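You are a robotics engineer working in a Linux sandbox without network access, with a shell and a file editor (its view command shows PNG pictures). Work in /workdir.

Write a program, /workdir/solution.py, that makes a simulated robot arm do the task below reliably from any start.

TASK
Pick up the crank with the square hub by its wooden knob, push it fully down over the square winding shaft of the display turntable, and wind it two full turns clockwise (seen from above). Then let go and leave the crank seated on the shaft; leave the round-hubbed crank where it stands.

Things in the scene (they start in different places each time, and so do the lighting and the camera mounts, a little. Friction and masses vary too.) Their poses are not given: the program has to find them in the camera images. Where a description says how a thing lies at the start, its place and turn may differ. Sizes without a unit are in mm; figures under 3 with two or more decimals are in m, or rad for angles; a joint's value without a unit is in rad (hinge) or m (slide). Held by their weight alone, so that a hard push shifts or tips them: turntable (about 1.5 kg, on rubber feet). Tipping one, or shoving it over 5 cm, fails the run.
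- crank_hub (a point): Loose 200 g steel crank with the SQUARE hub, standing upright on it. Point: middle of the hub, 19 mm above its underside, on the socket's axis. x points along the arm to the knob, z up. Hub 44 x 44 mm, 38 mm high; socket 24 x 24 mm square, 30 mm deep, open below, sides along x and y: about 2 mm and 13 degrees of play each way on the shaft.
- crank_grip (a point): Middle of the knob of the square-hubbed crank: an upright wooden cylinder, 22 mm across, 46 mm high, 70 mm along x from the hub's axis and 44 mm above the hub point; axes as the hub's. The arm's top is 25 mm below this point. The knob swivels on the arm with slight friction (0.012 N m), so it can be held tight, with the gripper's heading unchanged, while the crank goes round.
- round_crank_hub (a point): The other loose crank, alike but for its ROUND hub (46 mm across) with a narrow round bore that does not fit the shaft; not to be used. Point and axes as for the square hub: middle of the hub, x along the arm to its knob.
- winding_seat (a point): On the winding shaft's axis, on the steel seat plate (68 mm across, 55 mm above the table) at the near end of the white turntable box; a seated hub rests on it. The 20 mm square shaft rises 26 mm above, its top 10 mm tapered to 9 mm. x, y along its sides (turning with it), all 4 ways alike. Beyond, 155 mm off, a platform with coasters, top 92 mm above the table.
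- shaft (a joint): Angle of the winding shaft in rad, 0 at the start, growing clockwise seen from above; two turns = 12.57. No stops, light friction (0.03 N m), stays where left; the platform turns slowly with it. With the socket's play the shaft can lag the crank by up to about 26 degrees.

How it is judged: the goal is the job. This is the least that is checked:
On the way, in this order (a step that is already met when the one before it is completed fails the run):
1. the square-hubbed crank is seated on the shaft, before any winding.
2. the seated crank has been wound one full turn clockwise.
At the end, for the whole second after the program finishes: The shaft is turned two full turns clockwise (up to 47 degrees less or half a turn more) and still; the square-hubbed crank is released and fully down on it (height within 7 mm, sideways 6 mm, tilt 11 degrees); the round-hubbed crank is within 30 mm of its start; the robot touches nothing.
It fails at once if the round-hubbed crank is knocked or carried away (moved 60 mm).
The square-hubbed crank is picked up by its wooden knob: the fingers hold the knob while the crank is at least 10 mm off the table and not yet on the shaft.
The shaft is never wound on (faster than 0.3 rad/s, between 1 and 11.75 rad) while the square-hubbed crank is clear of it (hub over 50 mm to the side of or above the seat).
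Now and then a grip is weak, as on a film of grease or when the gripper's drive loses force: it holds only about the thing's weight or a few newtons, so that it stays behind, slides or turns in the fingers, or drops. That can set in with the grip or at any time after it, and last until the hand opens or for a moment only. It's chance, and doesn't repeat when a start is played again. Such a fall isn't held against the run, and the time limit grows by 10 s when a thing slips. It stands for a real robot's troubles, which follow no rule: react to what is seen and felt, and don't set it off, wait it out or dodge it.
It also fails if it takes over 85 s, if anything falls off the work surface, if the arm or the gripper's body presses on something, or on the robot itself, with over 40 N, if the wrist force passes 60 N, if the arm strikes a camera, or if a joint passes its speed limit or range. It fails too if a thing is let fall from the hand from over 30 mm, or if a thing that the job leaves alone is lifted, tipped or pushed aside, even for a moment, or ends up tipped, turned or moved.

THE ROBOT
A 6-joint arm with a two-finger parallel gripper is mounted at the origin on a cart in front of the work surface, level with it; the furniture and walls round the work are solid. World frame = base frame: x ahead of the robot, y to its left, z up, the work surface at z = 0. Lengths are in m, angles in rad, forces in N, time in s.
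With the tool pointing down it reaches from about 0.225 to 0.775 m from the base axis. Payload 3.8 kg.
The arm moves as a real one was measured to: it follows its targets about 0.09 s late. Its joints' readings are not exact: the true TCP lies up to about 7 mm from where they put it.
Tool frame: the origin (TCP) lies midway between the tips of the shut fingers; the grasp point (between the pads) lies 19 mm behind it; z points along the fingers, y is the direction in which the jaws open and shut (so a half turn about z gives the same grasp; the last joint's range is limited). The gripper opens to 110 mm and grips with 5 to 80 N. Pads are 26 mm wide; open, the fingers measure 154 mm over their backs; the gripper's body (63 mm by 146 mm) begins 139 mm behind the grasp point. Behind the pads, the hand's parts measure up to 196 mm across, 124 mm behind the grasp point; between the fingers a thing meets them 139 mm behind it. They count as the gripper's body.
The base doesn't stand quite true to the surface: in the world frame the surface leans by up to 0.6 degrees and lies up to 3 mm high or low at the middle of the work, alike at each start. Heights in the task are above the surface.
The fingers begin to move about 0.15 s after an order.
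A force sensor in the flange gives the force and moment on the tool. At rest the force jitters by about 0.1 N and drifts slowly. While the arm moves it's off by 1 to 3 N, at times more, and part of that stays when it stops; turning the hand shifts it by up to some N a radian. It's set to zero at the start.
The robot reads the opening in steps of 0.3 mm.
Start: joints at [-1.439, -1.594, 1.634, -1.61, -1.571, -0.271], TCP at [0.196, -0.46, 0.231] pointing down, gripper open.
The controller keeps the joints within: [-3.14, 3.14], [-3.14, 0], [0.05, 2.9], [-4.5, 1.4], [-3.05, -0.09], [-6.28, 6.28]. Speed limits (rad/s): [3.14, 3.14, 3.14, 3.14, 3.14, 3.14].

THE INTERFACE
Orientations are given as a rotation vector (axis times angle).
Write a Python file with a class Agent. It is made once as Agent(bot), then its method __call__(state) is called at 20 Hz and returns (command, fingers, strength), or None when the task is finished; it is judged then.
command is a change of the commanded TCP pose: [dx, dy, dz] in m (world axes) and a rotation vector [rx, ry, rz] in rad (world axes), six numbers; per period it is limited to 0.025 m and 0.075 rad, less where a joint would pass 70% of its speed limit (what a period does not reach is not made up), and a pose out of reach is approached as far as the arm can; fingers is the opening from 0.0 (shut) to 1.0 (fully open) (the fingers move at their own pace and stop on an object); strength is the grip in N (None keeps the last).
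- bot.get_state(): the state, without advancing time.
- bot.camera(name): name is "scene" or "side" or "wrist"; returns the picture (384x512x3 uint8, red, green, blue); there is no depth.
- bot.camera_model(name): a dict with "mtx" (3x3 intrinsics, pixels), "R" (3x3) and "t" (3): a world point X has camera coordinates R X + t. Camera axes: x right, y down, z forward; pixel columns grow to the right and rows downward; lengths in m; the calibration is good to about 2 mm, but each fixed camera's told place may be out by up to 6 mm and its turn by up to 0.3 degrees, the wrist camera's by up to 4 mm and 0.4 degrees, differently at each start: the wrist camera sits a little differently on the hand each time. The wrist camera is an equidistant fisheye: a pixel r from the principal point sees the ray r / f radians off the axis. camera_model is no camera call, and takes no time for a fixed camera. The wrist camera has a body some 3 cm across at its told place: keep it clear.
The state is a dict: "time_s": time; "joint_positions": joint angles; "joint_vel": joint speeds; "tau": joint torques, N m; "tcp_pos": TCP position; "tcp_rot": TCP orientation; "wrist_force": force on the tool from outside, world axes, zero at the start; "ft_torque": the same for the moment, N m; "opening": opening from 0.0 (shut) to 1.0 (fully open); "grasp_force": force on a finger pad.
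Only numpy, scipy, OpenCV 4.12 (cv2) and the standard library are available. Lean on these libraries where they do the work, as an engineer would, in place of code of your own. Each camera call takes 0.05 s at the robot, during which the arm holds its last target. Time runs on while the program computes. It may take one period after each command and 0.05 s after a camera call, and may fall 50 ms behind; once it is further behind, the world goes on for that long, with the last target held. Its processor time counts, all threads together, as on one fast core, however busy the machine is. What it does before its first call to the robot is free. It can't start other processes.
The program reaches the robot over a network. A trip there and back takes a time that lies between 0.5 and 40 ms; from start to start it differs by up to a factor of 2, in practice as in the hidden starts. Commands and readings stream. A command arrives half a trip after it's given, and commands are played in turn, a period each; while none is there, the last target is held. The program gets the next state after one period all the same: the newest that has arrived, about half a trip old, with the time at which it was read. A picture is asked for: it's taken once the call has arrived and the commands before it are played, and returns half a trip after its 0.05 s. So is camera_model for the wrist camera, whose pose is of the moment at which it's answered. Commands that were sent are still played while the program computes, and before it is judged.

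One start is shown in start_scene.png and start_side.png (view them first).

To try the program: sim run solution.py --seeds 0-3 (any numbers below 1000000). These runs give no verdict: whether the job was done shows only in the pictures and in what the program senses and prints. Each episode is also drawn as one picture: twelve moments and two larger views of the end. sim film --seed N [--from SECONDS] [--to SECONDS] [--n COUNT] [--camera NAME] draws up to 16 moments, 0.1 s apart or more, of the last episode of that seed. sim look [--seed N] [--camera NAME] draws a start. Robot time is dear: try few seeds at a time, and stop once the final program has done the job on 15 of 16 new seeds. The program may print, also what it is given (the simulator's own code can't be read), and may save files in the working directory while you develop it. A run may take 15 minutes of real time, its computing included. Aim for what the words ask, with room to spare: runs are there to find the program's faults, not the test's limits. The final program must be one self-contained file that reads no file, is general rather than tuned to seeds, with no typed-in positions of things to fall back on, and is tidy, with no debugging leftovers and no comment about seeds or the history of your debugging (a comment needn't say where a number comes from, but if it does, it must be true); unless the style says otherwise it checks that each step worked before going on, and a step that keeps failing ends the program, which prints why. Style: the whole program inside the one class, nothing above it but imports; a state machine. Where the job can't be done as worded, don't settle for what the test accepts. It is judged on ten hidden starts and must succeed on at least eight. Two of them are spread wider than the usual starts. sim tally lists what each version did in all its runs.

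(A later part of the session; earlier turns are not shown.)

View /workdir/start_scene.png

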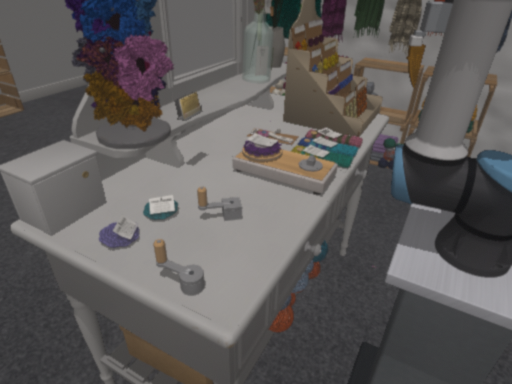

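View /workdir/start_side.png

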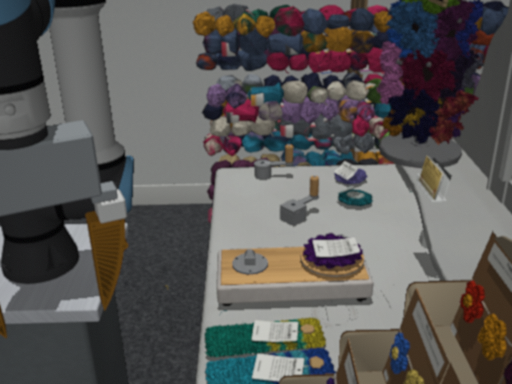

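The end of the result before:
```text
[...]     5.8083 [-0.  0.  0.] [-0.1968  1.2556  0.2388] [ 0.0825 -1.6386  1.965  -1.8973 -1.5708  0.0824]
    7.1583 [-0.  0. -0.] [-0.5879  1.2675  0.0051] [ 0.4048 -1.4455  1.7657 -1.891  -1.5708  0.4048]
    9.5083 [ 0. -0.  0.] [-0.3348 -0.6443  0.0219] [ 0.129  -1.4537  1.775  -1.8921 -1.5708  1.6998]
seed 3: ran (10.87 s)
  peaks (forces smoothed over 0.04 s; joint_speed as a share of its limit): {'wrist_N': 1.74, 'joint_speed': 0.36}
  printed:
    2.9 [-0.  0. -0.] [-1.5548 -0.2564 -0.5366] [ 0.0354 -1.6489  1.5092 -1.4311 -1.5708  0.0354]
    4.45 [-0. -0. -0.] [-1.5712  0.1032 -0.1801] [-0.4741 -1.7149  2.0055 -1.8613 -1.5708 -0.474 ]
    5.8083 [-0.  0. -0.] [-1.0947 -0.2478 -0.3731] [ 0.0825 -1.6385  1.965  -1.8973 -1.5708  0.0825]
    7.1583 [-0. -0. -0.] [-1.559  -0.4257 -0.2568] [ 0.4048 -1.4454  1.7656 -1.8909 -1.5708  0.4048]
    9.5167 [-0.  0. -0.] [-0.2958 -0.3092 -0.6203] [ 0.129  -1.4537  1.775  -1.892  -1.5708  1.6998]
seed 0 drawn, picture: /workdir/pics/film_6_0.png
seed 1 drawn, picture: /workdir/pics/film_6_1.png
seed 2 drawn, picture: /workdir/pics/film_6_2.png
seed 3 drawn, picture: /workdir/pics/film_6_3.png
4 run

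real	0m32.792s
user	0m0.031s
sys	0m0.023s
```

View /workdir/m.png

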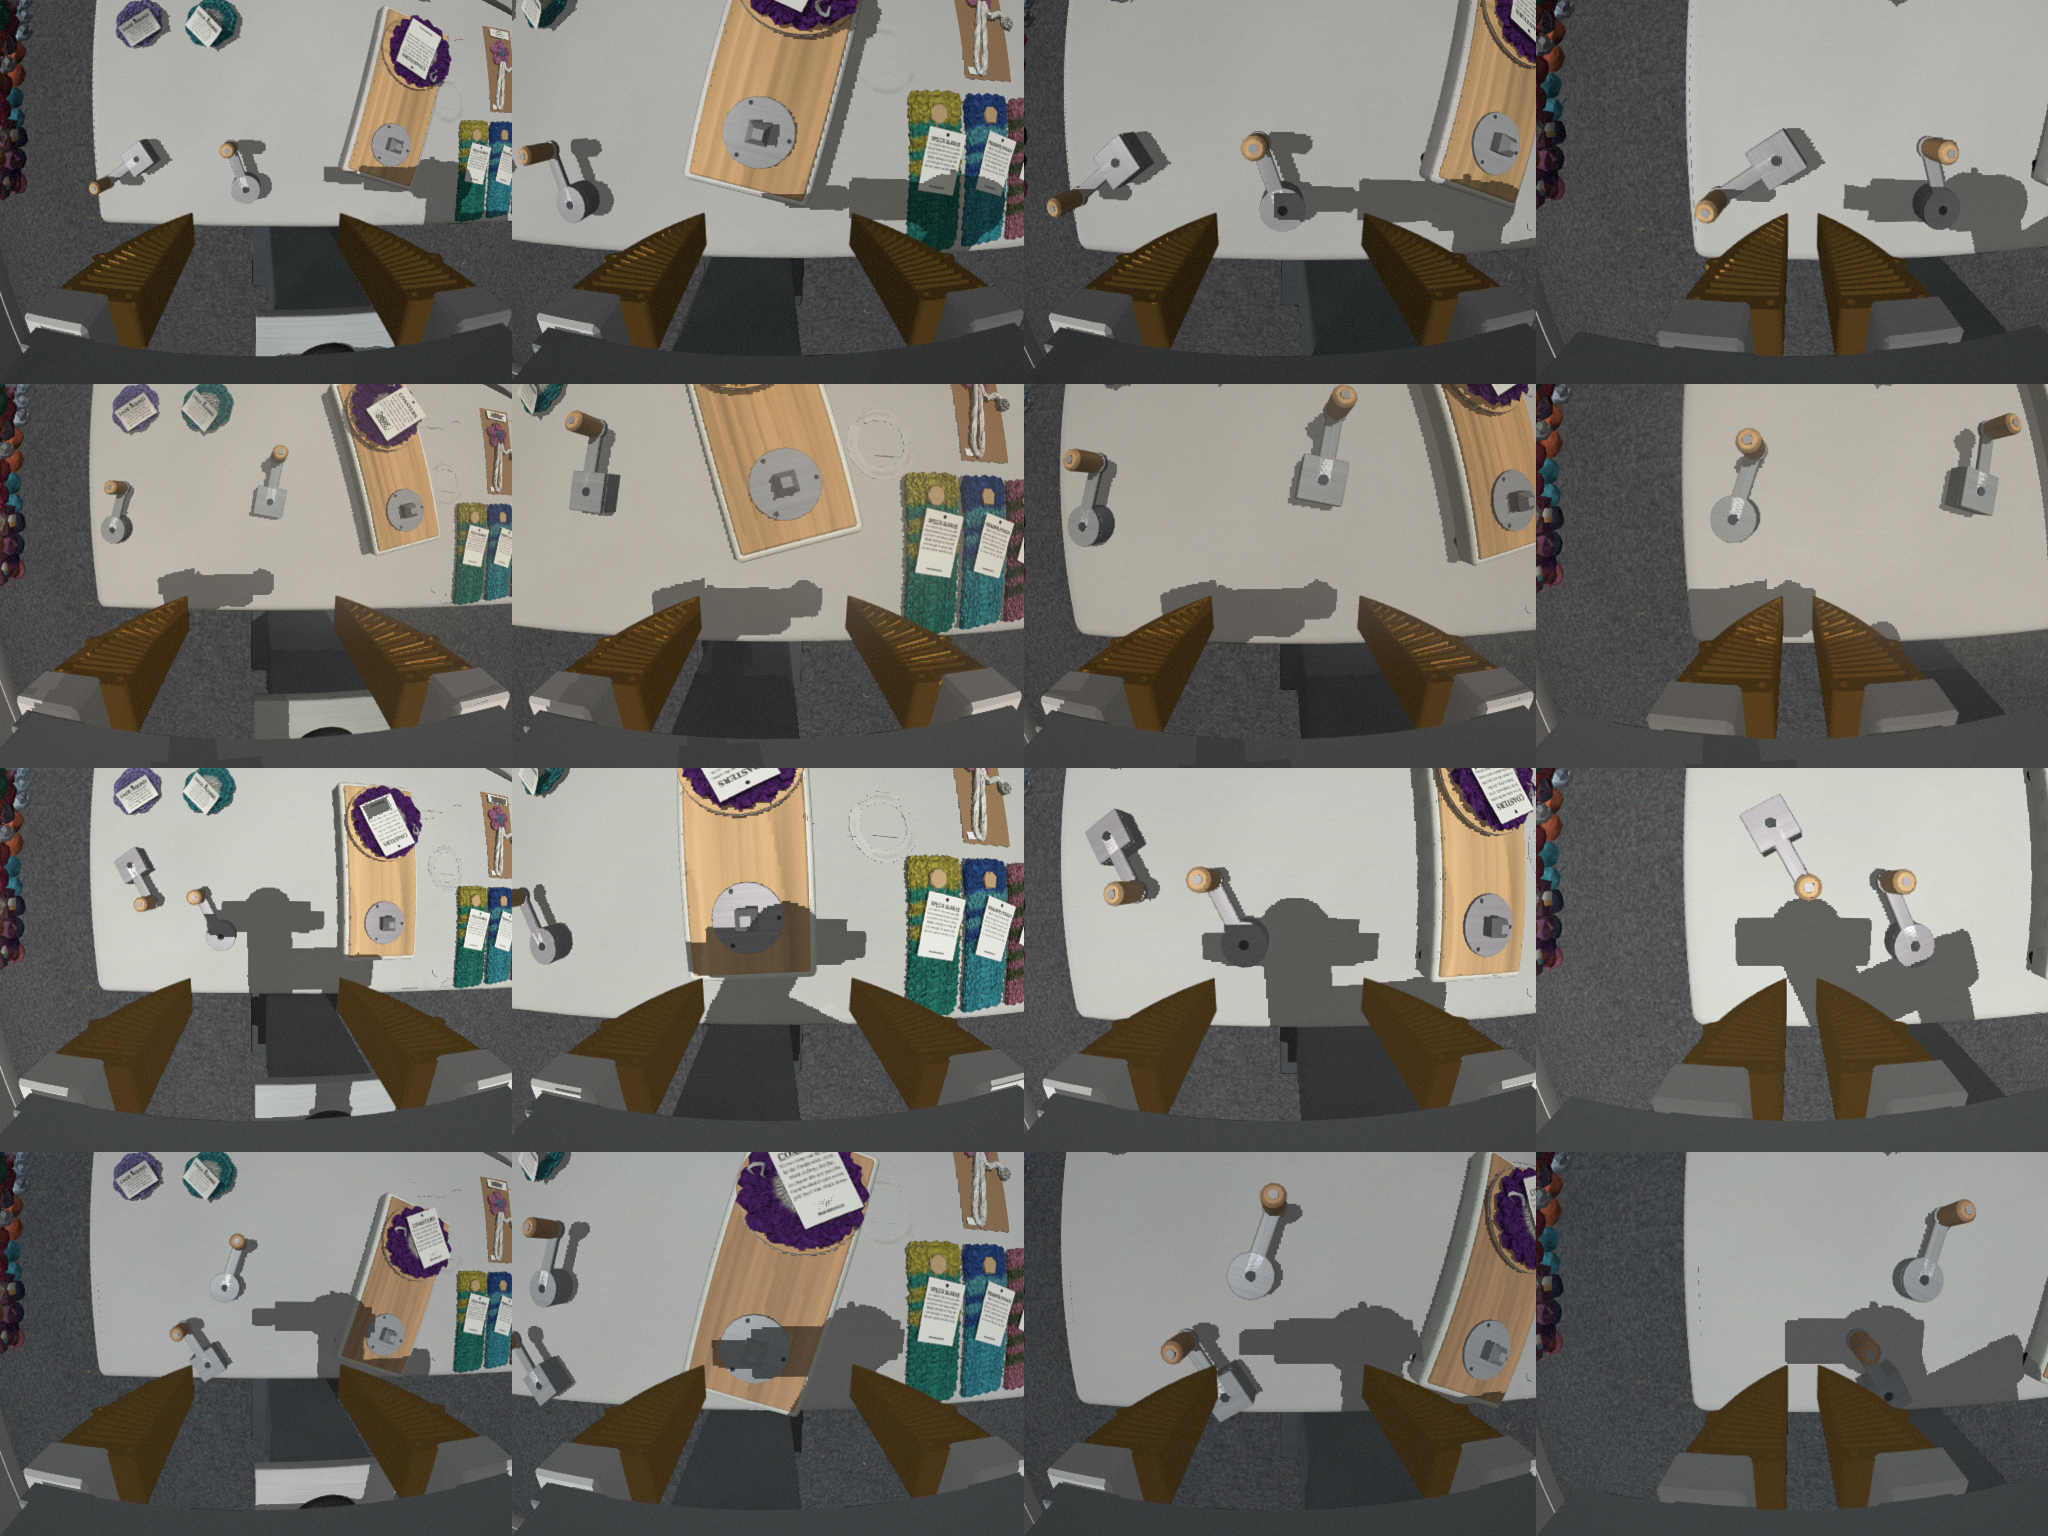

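```bash
cd /workdir; cat > z.py <<'E'
import cv2,numpy as np,pickle,glob
D=[pickle.load(open(f,'rb')) for f in sorted(glob.glob('data/p1_*'))]
def c(i,k,x,y,w=60): 
    return cv2.resize(cv2.getRectSubPix(D[i][k][0],(2*w,2*w),(x,y)),(480,480),interpolation=cv2.INTER_CUBIC)
A=[c(0,1,247,132,48),c(1,1,272,100,48),c(2,1,236,148,48),c(3,1,240,196,48)]
B=[c(0,3,215,175),c(1,2,305,62,70),c(2,3,245,80,65),c(3,3,340,215)]
C=[c(0,3,405,180),c(1,3,205,100,65),c(2,2,205,150),c(3,2,235,90,65)]
cv2.imwrite('m.png',np.vstack([np.hstack(A),np.hstack(B),np.hstack(C)])[...,::-1])
E
python3 z.py
```

View /workdir/m.png

View /workdir/pics/film_6_0.png

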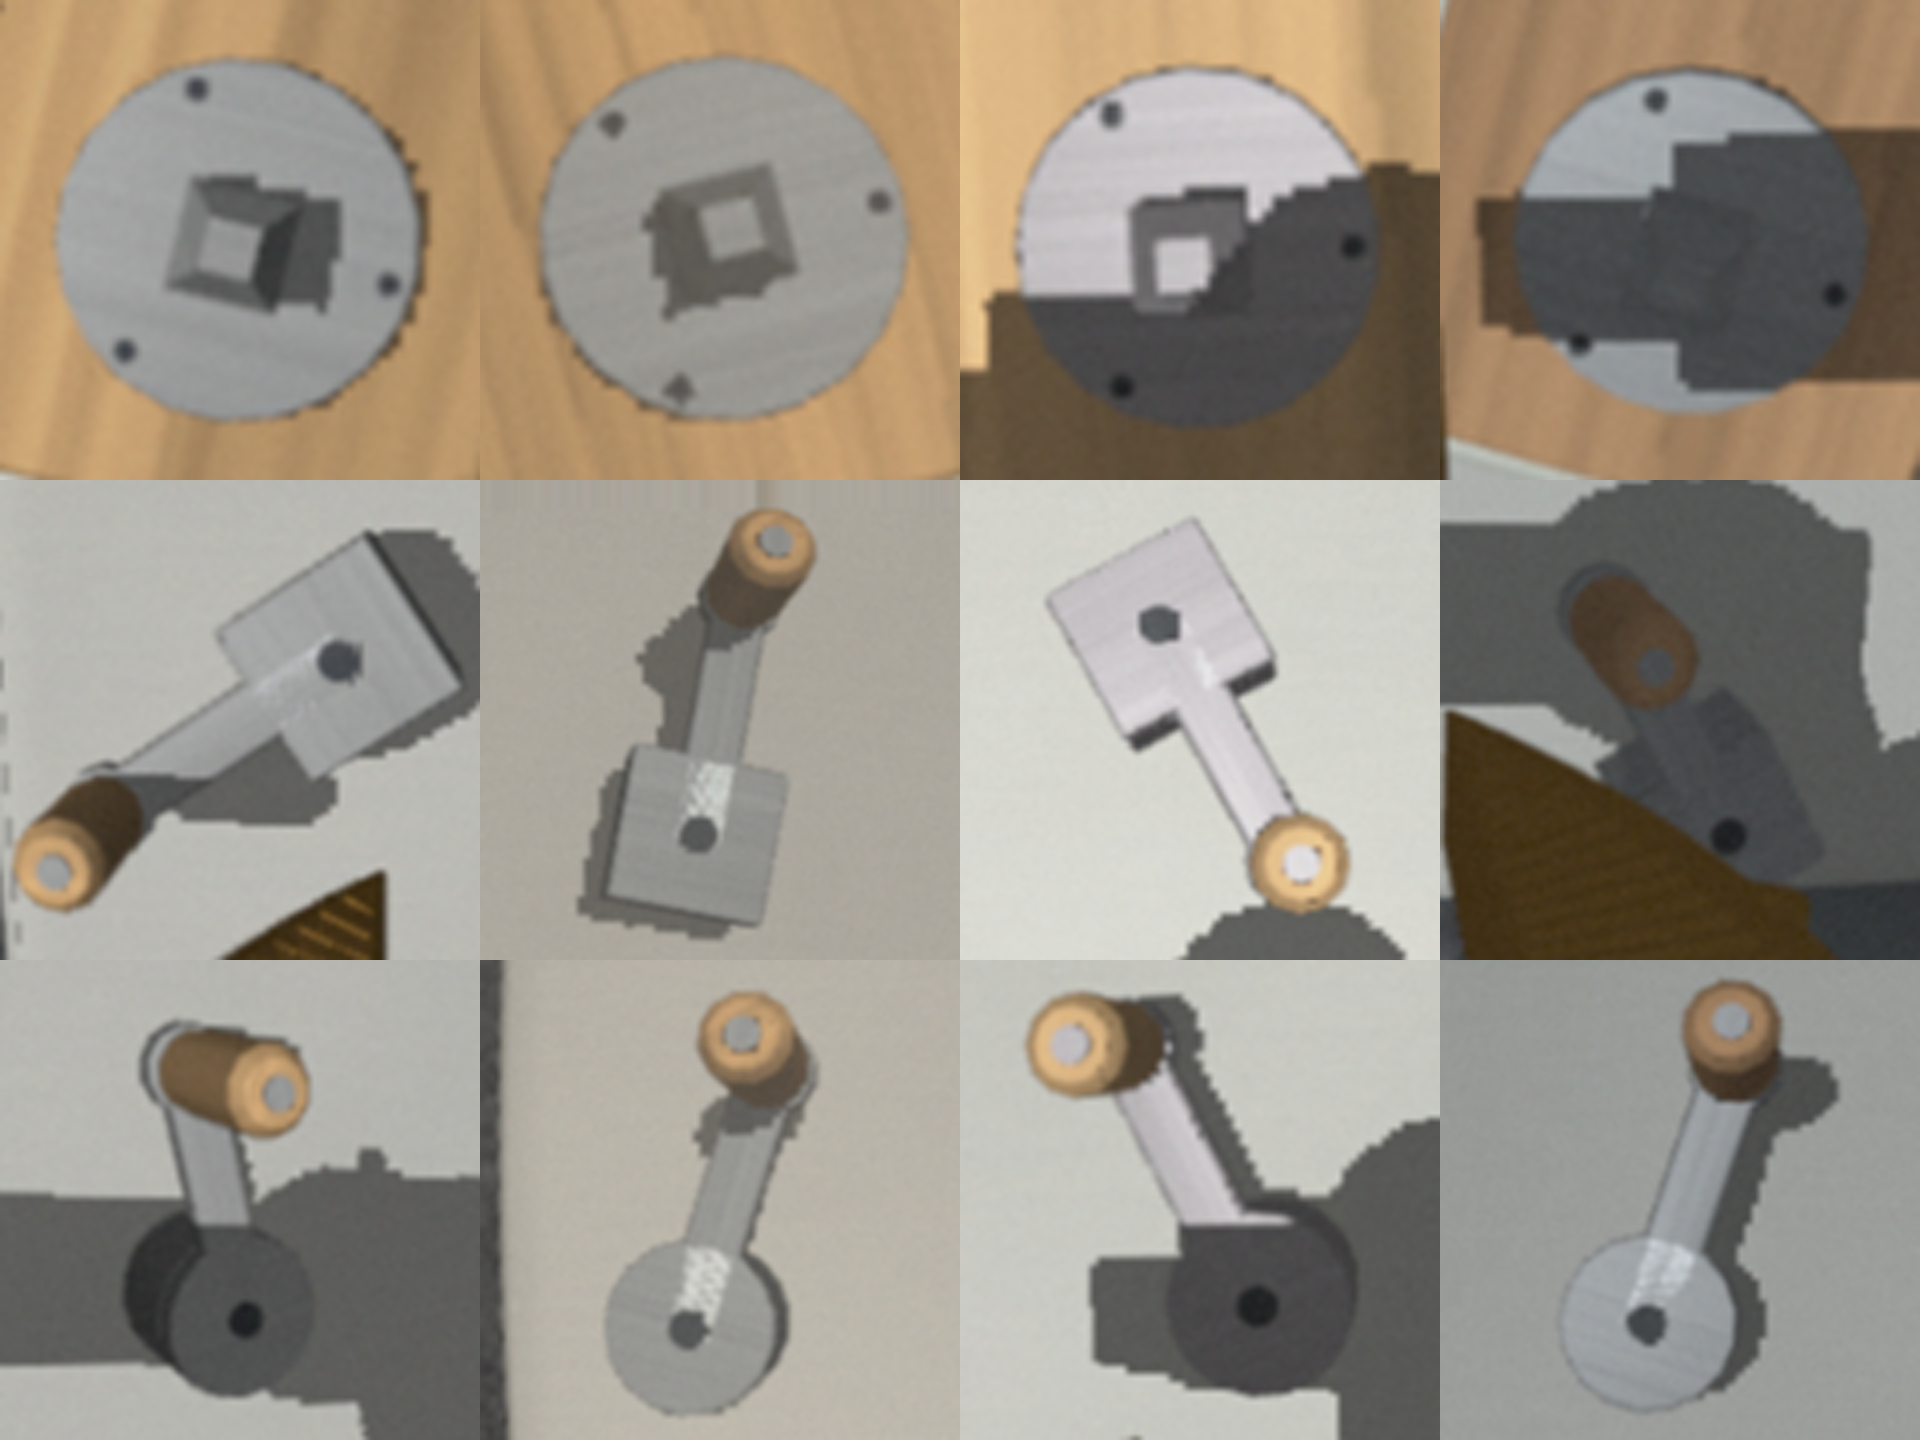

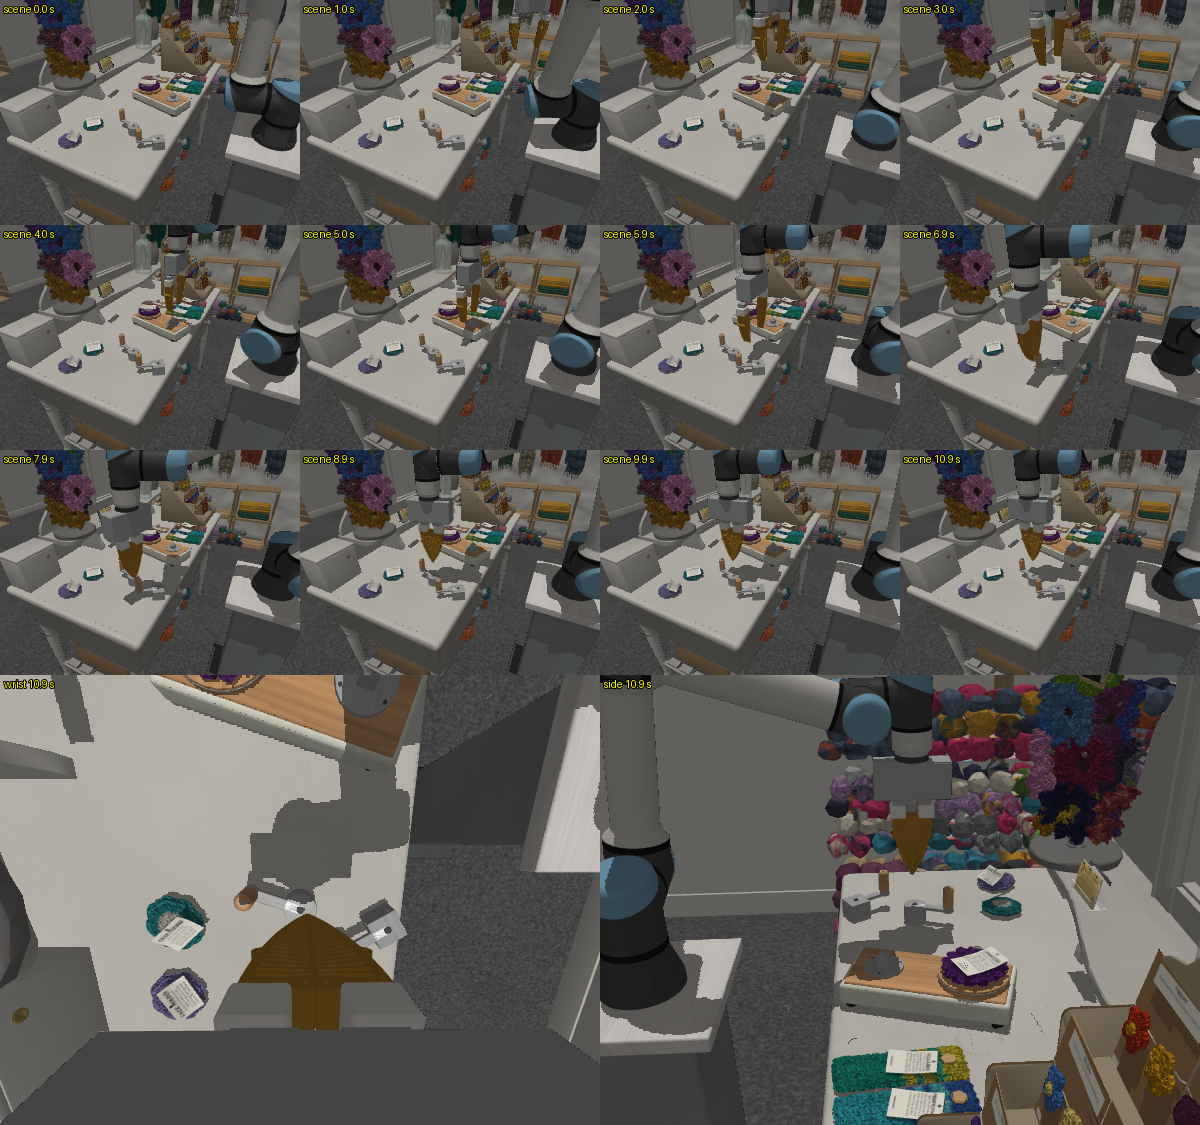

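```bash
cd /workdir; cat > z.py <<'E'
import cv2,numpy as np,pickle,glob
D=[pickle.load(open(f,'rb')) for f in sorted(glob.glob('data/p1_*'))]
def proj(m,P):
    c=P@m['R'].T+m['t']; r=np.hypot(c[...,0],c[...,1]); k=np.arctan2(r,c[...,2])/r*m['mtx'][0,0]
    return (c[...,:2]*k[...,None]+m['mtx'][:2,2]).astype(np.float32)
def back(m,u,z):
    d=(np.array(u)-m['mtx'][:2,2])/m['mtx'][0,0]; a=np.hypot(*d); r=m['R'].T@np.r_[d/a*np.sin(a),np.cos(a)]; c=-m['R'].T@m['t']
    return c+r*(z-c[2])/r[2]
def o(i,k,u,z,w):
    img,m,_=D[i][k]; p=back(m,u,z); print(p)
    g=np.linspace(-w,w,640); X,Y=np.meshgrid(g,-g)
    U=proj(m,np.stack([X,Y,0*X],-1)+p); im=cv2.remap(img,U,None,cv2.INTER_CUBIC)
    for t in np.arange(-w,w,.01):
        c=int((t+w)/2/w*640); im[c,::4]=(0,255,0); im[::4,c]=(0,255,0)
    return im
cv2.imwrite('m.png',np.vstack([np.hstack([o(2,1,(235,150),.055,.08),o(1,1,(273,100),.055,.08),o(2,0,(385,155),.055,.24)]),np.hstack([o(2,3,(234,54),.038,.08),o(2,3,(272,119),.086,.04),o(0,3,(405,153),.086,.04)])])[...,::-1])
E
python3 z.py
```

View /workdir/m.png

```text
[ 0.47882767 -0.04333284  0.055     ]
[ 0.52605152 -0.07900182  0.055     ]
[ 0.47781968 -0.04613444  0.055     ]
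[0.57184861 0.35782989 0.038     ]
[0.50810337 0.32390652 0.086     ]
[0.48305247 0.20585428 0.086     ]
```

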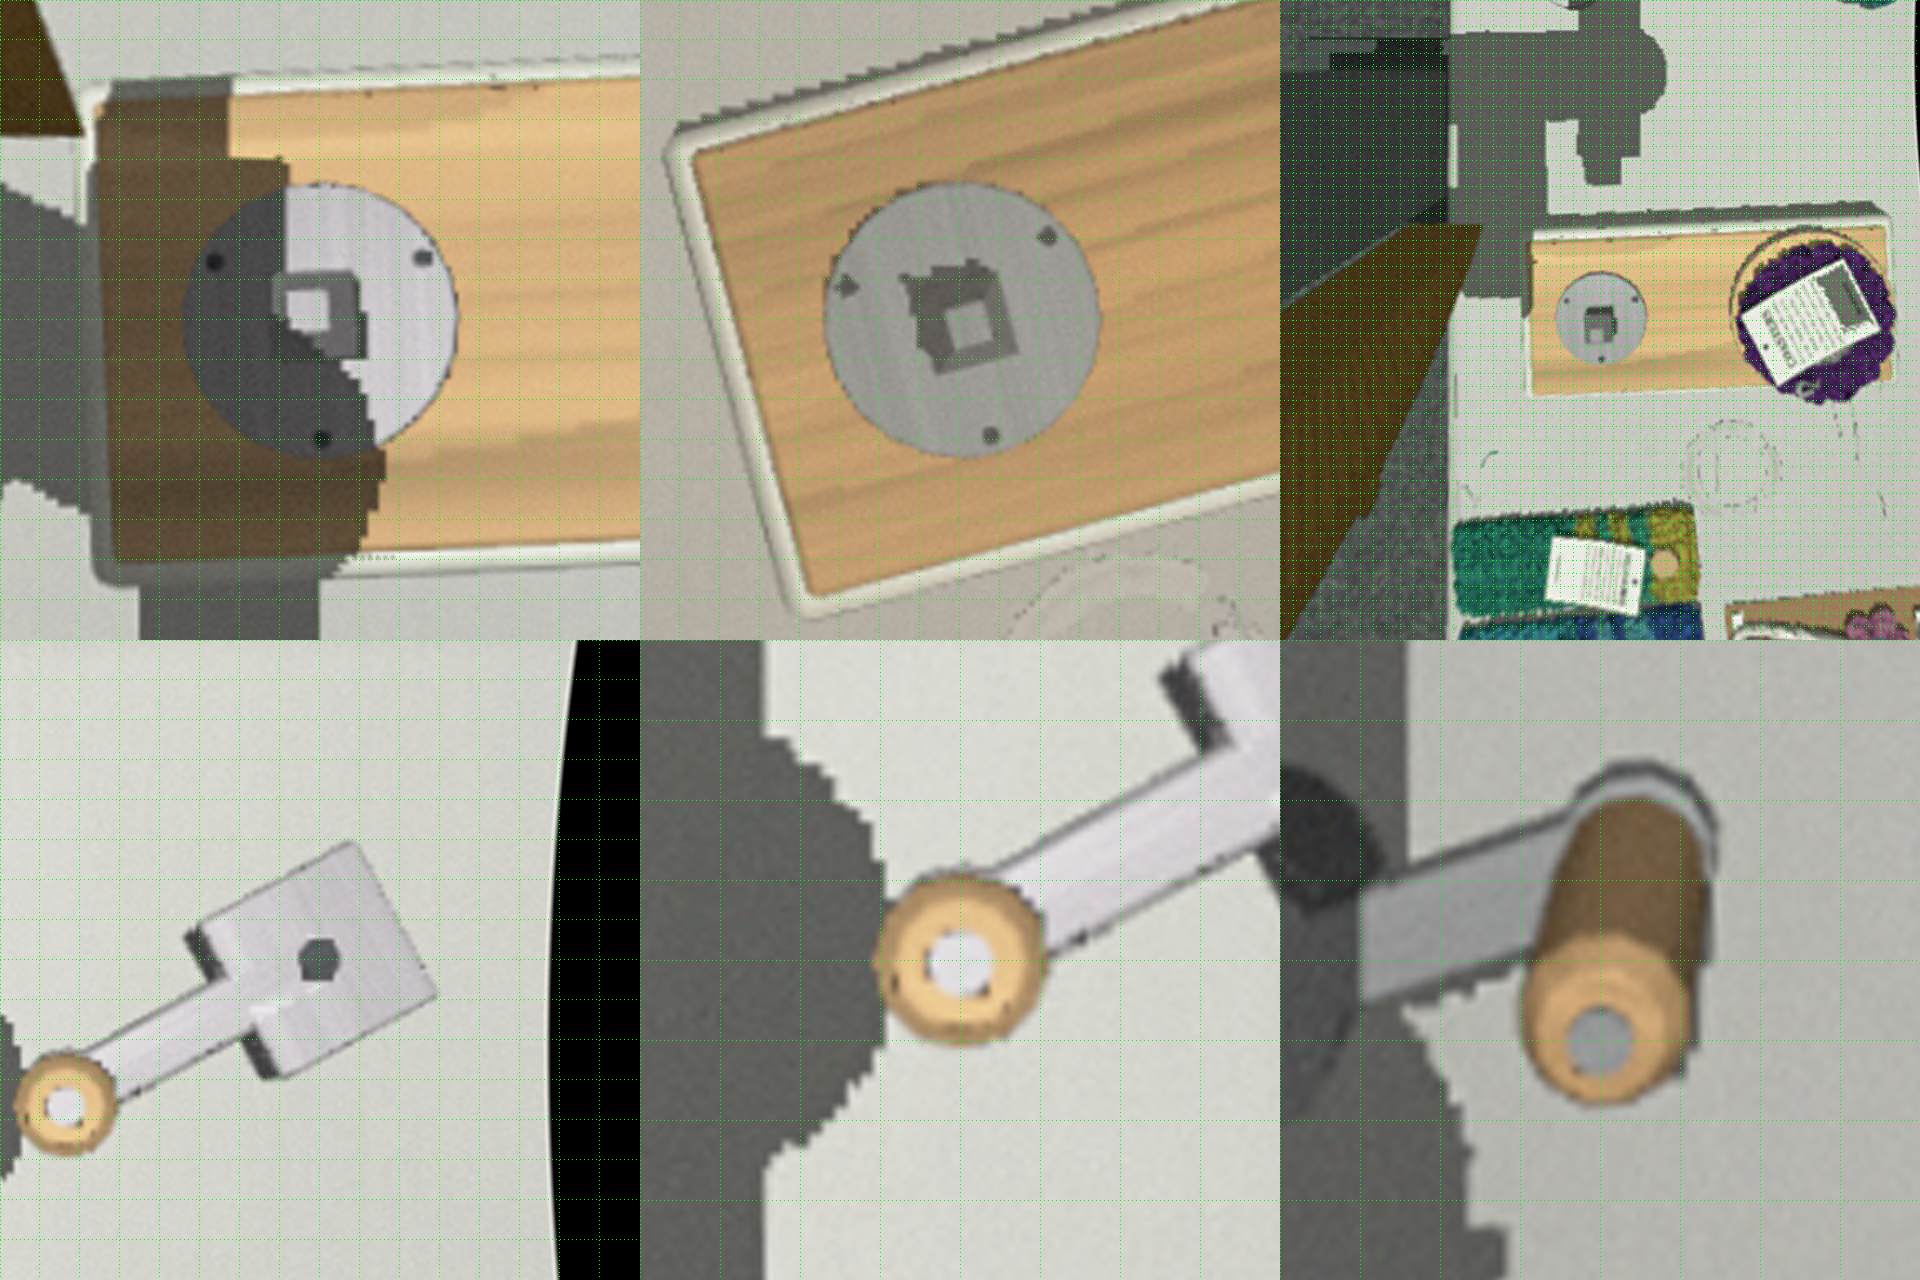

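```bash
cd /workdir; cat > vis.py <<'E'
import cv2
import numpy as np
from scipy.optimize import differential_evolution
from scipy.spatial.transform import Rotation


class Agent:
    # Sizes (m). Heights on the crank are above the hub's underside.
    ARM = 0.070
    HUB_TOP = 0.038
    KNOB_TOP = 0.086
    KNOB_WIDTH = 0.022
    SEAT_HEIGHT = 0.055
    SHAFT_HEIGHT = 0.026
    # Kinds of model edge: any step in brightness, brighter along the normal, more wood-coloured along it.
    STEP, BRIGHTER, WOODIER = 0, 1, 2

    def __init__(self, bot):
        self.build_models()

    # ------------------------------------------------------------------ edge models

    def build_models(self):
        """Outlines of the things: one row (point, normal, kind, weight) per sample."""
        def ring(x, z, radius, kind, weight, count, angles=(-np.pi, np.pi), sign=1):
            a = np.linspace(*angles, 2 * count + 1)[1::2]
            return np.array([[x + radius * c, radius * s, z, sign * c, sign * s, 0, kind, weight / count]
                             for c, s in zip(np.cos(a), np.sin(a))])

        def side(quarter, distance, span, z, kind, weight, count):
            c, s = np.cos(quarter * np.pi / 2), np.sin(quarter * np.pi / 2)
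            return np.array([[distance * c - u * s, distance * s + u * c, z, -c, -s, 0, kind, weight / count]
                             for u in np.linspace(*span, count)])

        def square(half, z, weight, count):
            return np.vstack([side(q, half, (-0.8 * half, 0.8 * half), z, self.STEP, weight / 4, count)
                              for q in range(4)])

        top = self.HUB_TOP
        self.hub_dot = ring(0, top + 0.0005, 0.005, self.BRIGHTER, 1.0, 16)
        self.knob_cap = ring(self.ARM, self.KNOB_TOP + 0.001, 0.004, self.WOODIER, 1.0, 14)
        self.any_crank = np.vstack([
            self.hub_dot, self.knob_cap,
            ring(self.ARM, self.KNOB_TOP - 0.005, 0.0103, self.WOODIER, 0.4, 14, sign=-1),
            side(1, 0.007, (-0.055, -0.026), top, self.STEP, 0.2, 6),
            side(3, 0.007, (0.026, 0.055), top, self.STEP, 0.2, 6)])
        self.square_hub = np.vstack([side(q, 0.022, span, top, self.STEP, 1 / 8, 5) for q in range(4)
                                     for span in ((-0.0205, -0.011), (0.011, 0.0205))])
        self.round_hub = np.vstack([ring(0, top, 0.023, self.STEP, 1 / 4, 10, (a - 0.35, a + 0.35))
                                    for a in np.pi / 4 + np.pi / 2 * np.arange(4)])
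        self.square_crank = np.vstack([self.any_crank, self.square_hub])
        self.plate = ring(0, 0, 0.034, self.WOODIER, 1.0, 60)
        self.deck = np.vstack([side(1, 0.058, (-0.08, 0.05), -0.002, self.WOODIER, 0.35, 14),
                               side(2, 0.054, (-0.05, 0.05), -0.002, self.WOODIER, 0.3, 12),
                               side(3, 0.058, (-0.05, 0.08), -0.002, self.WOODIER, 0.35, 14)])
        self.shaft = np.vstack([square(0.0045, self.SHAFT_HEIGHT, 0.4, 4),
                                square(0.010, self.SHAFT_HEIGHT - 0.010, 0.6, 8)])

    # ------------------------------------------------------------------ vision

    @staticmethod
    def make_view(image, camera):
        rgb = image.astype(np.float32) + 4
        warmth = (rgb[..., 0] - rgb[..., 2]) / (rgb[..., 0] + rgb[..., 2])
        return {"grey": rgb.mean(axis=2), "warmth": warmth, "slopes": {},
                **{key: np.asarray(camera[key], float) for key in ("mtx", "R", "t")}}

    @staticmethod
    def project(view, points):
        """Pixels of world points in the equidistant fisheye."""
        c = points @ view["R"].T + view["t"]
        r = np.hypot(c[..., 0], c[..., 1]) + 1e-12
        ray = c[..., :2] * (np.arctan2(r, c[..., 2]) / r)[..., None]
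        return (ray * view["mtx"].diagonal()[:2] + view["mtx"][:2, 2]).astype(np.float32)

    @staticmethod
    def slopes(view, blur):
        """Gradients of brightness and warmth, scaled so that faint and strong edges both peak near 1."""
        if blur not in view["slopes"]:
            channels = []
            window = np.ones((2 * round(2 * blur) + 1,) * 2, np.uint8)
            for name, floor in (("grey", 1.2), ("warmth", 0.02)):
                smooth = cv2.GaussianBlur(view[name], None, blur)
                gx, gy = (cv2.Scharr(smooth, -1, dx, 1 - dx, scale=1 / 32) for dx in (1, 0))
                scale = cv2.dilate(cv2.magnitude(gx, gy), window) + floor / blur
                channels += [gx / scale, gy / scale]
            view["slopes"][blur] = cv2.merge(channels)
        return view["slopes"][blur]

    def score(self, views, model, poses, blur=0.7):
        """How well a model's edges show (about 0 to 1) at each pose (x, y, z, heading[, roll, pitch])."""
        poses = np.atleast_2d(poses)
        angles = np.pad(poses[:, 3:], ((0, 0), (0, 6 - poses.shape[1])))
        turn = Rotation.from_euler("ZXY", angles).as_matrix().transpose(0, 2, 1)
        points = model[:, :3] @ turn + poses[:, None, :3]
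        beside = points + 0.001 * np.cross(model[:, 3:6], [0, 0, 1]) @ turn
        kind, weight = model[:, 6], model[:, 7] / model[:, 7].sum()
        total = 0
        for view in views:
            pixels = self.project(view, points)
            along = self.project(view, beside) - pixels
            along /= np.hypot(along[..., :1], along[..., 1:]) + 1e-9
            slope = cv2.remap(self.slopes(view, blur), pixels, None, cv2.INTER_LINEAR)
            gx, gy = np.moveaxis(np.where((kind == self.WOODIER)[:, None], slope[..., 2:], slope[..., :2]), 2, 0)
            across = gx * along[..., 1] - gy * along[..., 0]
            across = np.where(kind == self.STEP, np.abs(across), across)
            total += np.maximum(across - 0.7 * np.abs(gx * along[..., 0] + gy * along[..., 1]), 0) @ weight
        return total / len(views)

    def fit(self, views, model, guess, reach, blur=0.7):
        """Best pose within guess +- reach, and its score."""
        guess, reach = np.asarray(guess, float), np.asarray(reach, float)
        best = differential_evolution(
            lambda offsets: -self.score(views, model, guess + offsets.T * reach, blur),
            [(-1, 1)] * len(guess), x0=np.zeros(len(guess)), popsize=10, maxiter=35, tol=0.002,
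            mutation=(0.4, 0.8), recombination=0.9, rng=0, polish=False, vectorized=True, updating="deferred")
        return guess + best.x * reach, -best.fun

    def wood_spots(self, view, height, inner, outer, clear, count):
        """Places on a level plane that look most like a wooden ring with no wood in it, or beyond `clear`."""
        cell = 0.002
        eye = -view["R"].T @ view["t"]
        steps = np.arange(-0.5, 0.5, cell)
        grid = np.dstack([*np.meshgrid(eye[0] + steps, eye[1] + steps), np.full((len(steps),) * 2, height)])
        warmth = view["warmth"] - np.median(view["warmth"][:200])
        wood = np.clip((warmth - 0.06) / 0.1, 0, 1) * (warmth < 0.5)
        plan = cv2.remap(wood.astype(np.float32), self.project(view, grid), None, cv2.INTER_LINEAR)
        r = cell * np.hypot(*np.mgrid[-25:26, -25:26])
        zones = [(1.0, (r > inner) & (r < outer)), (-0.5 if clear else -1.0, r < 0.85 * inner)]
        if clear:
            zones.append((-1.0, (r > clear) & (r < 1.6 * clear)))
        match = cv2.filter2D(plan, -1, sum(gain * zone / zone.sum() for gain, zone in zones))
        peaks = (match == cv2.dilate(match, np.ones((15, 15), np.uint8))) & (match > 0.3)
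        return grid[peaks][np.argsort(-match[peaks])[:count]]

    @staticmethod
    def direction(angle):
        return np.array([np.cos(angle), np.sin(angle), 0.0])

    def knob_of(self, crank):
        """Point on the knob's axis, level with the hub's underside."""
        return crank[:3] + self.ARM * self.direction(crank[3])

    def squareness(self, views, crank):
        return float(self.score(views, self.square_hub, crank)[0] - self.score(views, self.round_hub, crank)[0])

    def find_cranks(self, view, floor=0.0):
        """Poses of the upright cranks that stand at a given height."""
        headings = np.radians(np.arange(0, 360, 2.0))
        arms = self.ARM * np.c_[np.cos(headings), np.sin(headings), 0 * headings]
        found = []
        for spot in self.wood_spots(view, floor + self.KNOB_TOP, 0.004, 0.010, 0.016, 6):
            poses = np.c_[[*spot[:2], floor] - arms, headings]
            guess = poses[np.argmax(self.score([view], self.any_crank, poses, 1.5))]
            pose, quality = self.fit([view], self.any_crank, guess, [0.007, 0.007, 0.010, 0.12])
            if DEBUG: print('cand',spot,pose,quality,self.score([view],self.hub_dot,pose),self.score([view],self.knob_cap,pose),self.squareness([view],pose))
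            if quality > 0.4 and all(np.linalg.norm(pose[:2] - other[:2]) > 0.03 for other in found):
                found.append(pose)
        return found

    def find_seat(self, view):
        for spot in self.wood_spots(view, self.SEAT_HEIGHT, 0.036, 0.048, None, 2):
            pose, quality = self.fit([view], self.plate, spot, [0.008, 0.008, 0.012])
            if DEBUG: print('seat',spot,pose,quality)
            if quality > 0.5:
                return pose
        return None
DEBUG=True
E
cat > t1.py <<'E'
from vis import *
import pickle,glob,time
np.set_printoptions(precision=4,suppress=True,linewidth=200)
a=Agent(None)
for f in sorted(glob.glob('data/p1_*')):
    d=pickle.load(open(f,'rb')); V=[a.make_view(i,m) for i,m,_ in d]
    print(f); t=time.process_time()
    C=a.find_cranks(V[0]); s=a.find_seat(V[0]); print('t',time.process_time()-t)
    for c in C:
        p,q=a.fit(V[2:4],a.any_crank,c,[.007,.007,.012,.1]); print(' crank',p,q,a.squareness(V[2:4],p))
        for v in V[2:5]:
            p2,q=a.fit([v],a.any_crank,p,[.007,.007,.008,.1]); print('    ',p2,q,a.squareness([v],p2))
    p,q=a.fit(V[1:2],a.plate,s,[.007,.007,.012]); print(' seat',p,q)
    print(a.fit(V[1:3],a.plate,s,[.007,.007,.012]))
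    H=np.radians(np.arange(-180,180,1.)); P=np.c_[np.tile(p,(360,1)),H]
    sc=a.score(V[1:2],a.deck,P,1.5); print(' deck',np.degrees(H[sc.argmax()]),sc.max())
    sc=a.score(V[1:2],a.shaft,P[135:225]); print(' shaft',np.degrees(H[135+sc.argmax()]),sc.max(),np.median(sc))
E
python3 t1.py
```

```text
data/p1_483502292.pkl
cand [0.4841 0.1984 0.086 ] [0.4189 0.174  0.0048 0.3447] 0.6329692681351691 [0.7493] [0.6949] -0.4153799704276025
cand [0.4301 0.4124 0.086 ] [0.4697 0.3505 0.0038 2.1421] 0.6517181485181762 [0.8252] [0.6515] 0.3031556568457745
cand [ 0.5741 -0.2456  0.086 ] [ 0.517  -0.2864 -0.0019  0.6018] 0.2814340553480853 [0.3397] [0.3577] 0.05700179198756812
cand [ 0.5281 -0.2756  0.086 ] [ 0.5114 -0.2008  0.01    4.9499] 0.217872085752992 [0.2672] [0.0034] 0.05312795476056634
cand [0.6721 0.5604 0.086 ] [0.7141 0.4998 0.0095 2.149 ] 0.1936073719593538 [0.2642] [0.1352] -0.06602349785389382
cand [ 0.2461 -0.2396  0.086 ] [ 0.2139 -0.2974 -0.0036  1.0562] 0.2623590792016107 [0.1494] [0.3594] -0.0033059915527701433
seat [ 0.4941 -0.0556  0.055 ] [ 0.4951 -0.053   0.0617] 0.7120402663946153
t 0.562442715
 crank [0.4182 0.1749 0.004  0.3438] 0.6230907207069805 -0.47185169898439205
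     [0.4187 0.1749 0.0041 0.3449] 0.6614281325442652 -0.44169448018074037
     [0.4176 0.1756 0.0048 0.338 ] 0.6818794225450276 -0.49314301563426854
     [0.4198 0.1798 0.0026 0.3304] 0.5173392158609873 -0.5270977108273656
 crank [0.4685 0.3525 0.0024 2.1429] 0.5640697991412108 0.3567913202103228
     [0.4694 0.352  0.0029 2.1454] 0.6207737942942145 0.3684337599202991
     [0.4687 0.3522 0.006  2.1418] 0.681078250120793 0.27552710368763655
     [0.4624 0.348  0.0005 2.1084] 0.0724634417304199 -0.014614593097940123
 seat [ 0.4957 -0.0545  0.0579] 0.7068827271461486
(array([ 0.4956, -0.0544,  0.0587]), np.float64(0.6258663920064766))
 deck -14.0 0.7145248904824257
 shaft -14.0 0.5814060104545206 0.24201221982948484
data/p1_753447048.pkl
cand [0.6001 0.1244 0.086 ] [0.53   0.1368 0.0084 6.1062] 0.6678372549184529 [0.7881] [0.674] 0.2819522774778307
cand [0.5601 0.3744 0.086 ] [0.493  0.3906 0.0095 5.9761] 0.6817330728177311 [0.7464] [0.6552] -0.4897747979965062
cand [ 0.5761 -0.2376  0.086 ] [ 0.6261 -0.2891 -0.0006  2.348 ] 0.2891684733869723 [0.3914] [0.3432] -0.14160458445549015
cand [0.4341 0.5964 0.086 ] [0.4807 0.5524 0.0071 2.2776] 0.24754427387980985 [0.1643] [0.4588] 0.02632078174501659
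cand [ 0.5321 -0.2696  0.086 ] [ 0.5242 -0.1942  0.01    4.8045] 0.21605951201050308 [0.289] [0.0043] 0.06854224356357011
cand [0.7001 0.0244 0.086 ] [0.6269 0.0175 0.0001 0.0409] 0.21555843716012124 [0.2715] [0.1462] 0.018685629824176403
seat [ 0.5261 -0.0796  0.055 ] [ 0.5263 -0.0767  0.0615] 0.6887131631374358
t 0.35685827000000003
 crank [0.5311 0.1366 0.0052 6.1019] 0.6451434822829099 0.4588034017477184
     [0.5304 0.1369 0.0078 6.1048] 0.6561195336687726 0.3476800660137087
     [0.5304 0.1382 0.0072 6.1051] 0.678789257572419 0.45913664675317717
     [0.5356 0.136  0.0066 6.1056] 0.6869248982366858 0.4076279963366687
 crank [0.4937 0.3938 0.0046 5.9732] 0.6559829655401155 -0.5535470847855323
     [0.4936 0.3924 0.0064 5.9726] 0.6761106387110187 -0.5345081445062533
     [0.4936 0.3938 0.0062 5.968 ] 0.6635468816574739 -0.5884820775128898
     [0.4936 0.3869 0.0118 6.0296] 0.13125736981497282 -0.005847202427685258
 seat [ 0.5263 -0.0787  0.0595] 0.6896650403738022
(array([ 0.5264, -0.0786,  0.0591]), np.float64(0.6294215838114421))
 deck 14.999999999999998 0.6947700127959251
 shaft 16.0 0.5711566161364316 0.2462857131671626
data/p1_863035881.pkl
cand [0.5161 0.2444 0.086 ] [0.4529 0.2125 0.0038 0.4686] 0.6002796702086927 [0.6322] [0.6897] -0.1600388903170824
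cand [0.5081 0.3264 0.086 ] [0.5699 0.3559 0.01   3.6444] 0.6525433015357069 [0.7139] [0.6703] 0.4988165786489844
cand [ 0.5781 -0.2416  0.086 ] [ 0.6266 -0.2842  0.0071  2.3543] 0.2698863678141402 [0.3217] [0.3581] -0.18206115346401933
cand [ 0.5321 -0.2716  0.086 ] [ 0.5433 -0.1953  0.0085  4.5582] 0.22732037158847668 [0.4358] [0.0027] -0.04436558480374514
cand [0.4361 0.5964 0.086 ] [0.4852 0.5446 0.0016 2.339 ] 0.1920697856441039 [0.2726] [0.1758] 0.041144767845980826
cand [0.6721 0.0204 0.086 ] [ 0.6032  0.0001 -0.0092  0.2827] 0.2098686921784059 [0.2763] [0.0022] 0.04097553901374339
seat [ 0.4781 -0.0456  0.055 ] [ 0.479  -0.0429  0.0595] 0.6953168322642644
t 0.5192957229999999
 crank [0.4529 0.2124 0.0062 0.4614] 0.6625626486833809 -0.4848715715692378
     [0.4531 0.212  0.0072 0.4617] 0.6686196964056719 -0.4447496118489653
     [0.4527 0.2127 0.0069 0.461 ] 0.6741698889860086 -0.5342469084309415
     [0.4526 0.2139 0.0004 0.4092] 0.3276334724699458 -0.21843266505748038
 crank [0.5703 0.357  0.0065 3.6378] 0.6281935064863338 0.4540218251524492
     [0.5702 0.3545 0.0107 3.6405] 0.6680991091467694 0.5009454593993724
     [0.5698 0.357  0.0086 3.6335] 0.6680191982170048 0.3826916450634598
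     [0.5707 0.3601 0.009  3.6957] 0.11143553486651406 0.03289556256495416
 seat [ 0.4793 -0.0439  0.0594] 0.6841472079356511
(array([ 0.4795, -0.0438,  0.0595]), np.float64(0.6486494493981203))
 deck 2.0 0.6994249932467937
 shaft 1.0 0.5427308074664325 0.26560712592327035
data/p1_916466567.pkl
cand [0.5701 0.1824 0.086 ] [0.5032 0.2052 0.0093 5.9577] 0.6975439627509133 [0.7468] [0.696] -0.32276620804332196
cand [0.4401 0.2724 0.086 ] [0.3809 0.2353 0.0058 0.5487] 0.6848960795319404 [0.8212] [0.6956] 0.4122554813046009
cand [0.4341 0.5984 0.086 ] [ 0.4846  0.5527 -0.0054  2.3589] 0.20540411371205536 [0.2671] [0.2227] 0.04440020499750971
cand [ 0.5761 -0.2396  0.086 ] [ 0.5596 -0.1647  0.008   4.9471] 0.2957098287764658 [0.4232] [0.3355] -0.05379990984220058
cand [ 0.5301 -0.2716  0.086 ] [ 0.5426 -0.1961  0.0099  4.5407] 0.23915968229043852 [0.3166] [0.0009] 0.0014556053094566118
cand [0.5701 0.5984 0.086 ] [0.6397 0.5969 0.0016 3.0837] 0.22567069667492848 [0.3192] [0.1494] 0.08033766937442122
seat [ 0.4341 -0.0496  0.055 ] [ 0.4352 -0.0466  0.0626] 0.7055924018224081
t 0.49216782199999987
 crank [0.5041 0.2049 0.0053 5.9539] 0.6806880298267012 -0.4123004884226248
     [0.5039 0.2047 0.0072 5.9559] 0.7116154475885184 -0.3081274021882563
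     [0.5035 0.2064 0.0076 5.9526] 0.692840971369423 -0.5278009481495247
     [0.5058 0.2076 0.0056 5.9675] 0.6546728892733349 -0.12045250968076292
 crank [0.381  0.2347 0.0045 0.5535] 0.6045744544066185 0.2920992225408554
     [0.3816 0.234  0.007  0.5531] 0.6185624091220754 0.3629625583533198
     [0.3806 0.2345 0.0036 0.5501] 0.608539283668407 0.17906118691898879
     [ 0.3802  0.2398 -0.0024  0.5626] 0.3596266198041691 0.5708435957087203
 seat [ 0.4342 -0.0498  0.0597] 0.6969474722941716
(array([ 0.4341, -0.0497,  0.0587]), np.float64(0.6370481396714845))
 deck -17.0 0.6434217784553766
 shaft -24.000000000000004 0.22849380634143018 0.1553596409037709
```

```bash
cd /workdir; cat > t2.py <<'E'
import vis
from vis import *
import pickle,glob,time
vis.DEBUG=False
np.set_printoptions(precision=4,suppress=True,linewidth=200)
a=Agent(None)
for f in sorted(glob.glob('data/p1_*')):
    d=pickle.load(open(f,'rb')); V=[a.make_view(i,m) for i,m,_ in d]
    for c in a.find_cranks(V[0]):
        p,q=a.fit(V[2:4],a.any_crank,c,[.007,.007,.012,.1])
        pd,_=a.fit(V[2:4],a.hub_dot,p,[.002,.002,.006,0]); pk,_=a.fit(V[2:4],a.knob_cap,p,[.002,.002,.006,0])
        print(p,(pd-p)*1000,(pk-p)*1000, np.linalg.norm((a.knob_of(pk)-pd[:3])[:2]))
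E
python3 t2.py
```

```text
[0.4182 0.1749 0.004  0.3438] [-0.1301 -0.0553 -0.5139  0.    ] [0.0337 0.0174 0.4713 0.    ] 0.07017875570794158
[0.4685 0.3525 0.0024 2.1429] [ 0.226  -0.0569 -0.3168  0.    ] [-0.6191  1.2827 -1.6113  0.    ] 0.07158389134014267
[0.5311 0.1366 0.0052 6.1019] [-0.3801  0.0971 -0.1565  0.    ] [ 0.196   0.1443 -0.0342  0.    ] 0.07055833213787813
[0.4937 0.3938 0.0046 5.9732] [-0.1859  0.383  -0.5902  0.    ] [ 0.236  -0.0056 -0.4121  0.    ] 0.07052071878698991
[0.4529 0.2124 0.0062 0.4614] [-0.1136 -0.2367 -0.5004  0.    ] [ 0.0453 -0.0786 -0.5389  0.    ] 0.07021276120622291
[0.5703 0.357  0.0065 3.6378] [ 0.2787  0.3957 -0.2776  0.    ] [-0.4155  0.1855 -0.7055  0.    ] 0.07071069051545426
[0.5041 0.2049 0.0053 5.9539] [-0.3942  0.1331 -0.3148  0.    ] [ 0.1715  0.0469 -0.0568  0.    ] 0.07056325412769403
[0.381  0.2347 0.0045 0.5535] [-0.2811  0.0123 -0.595   0.    ] [ 0.0933 -0.0031  0.216   0.    ] 0.07031069934178892
```

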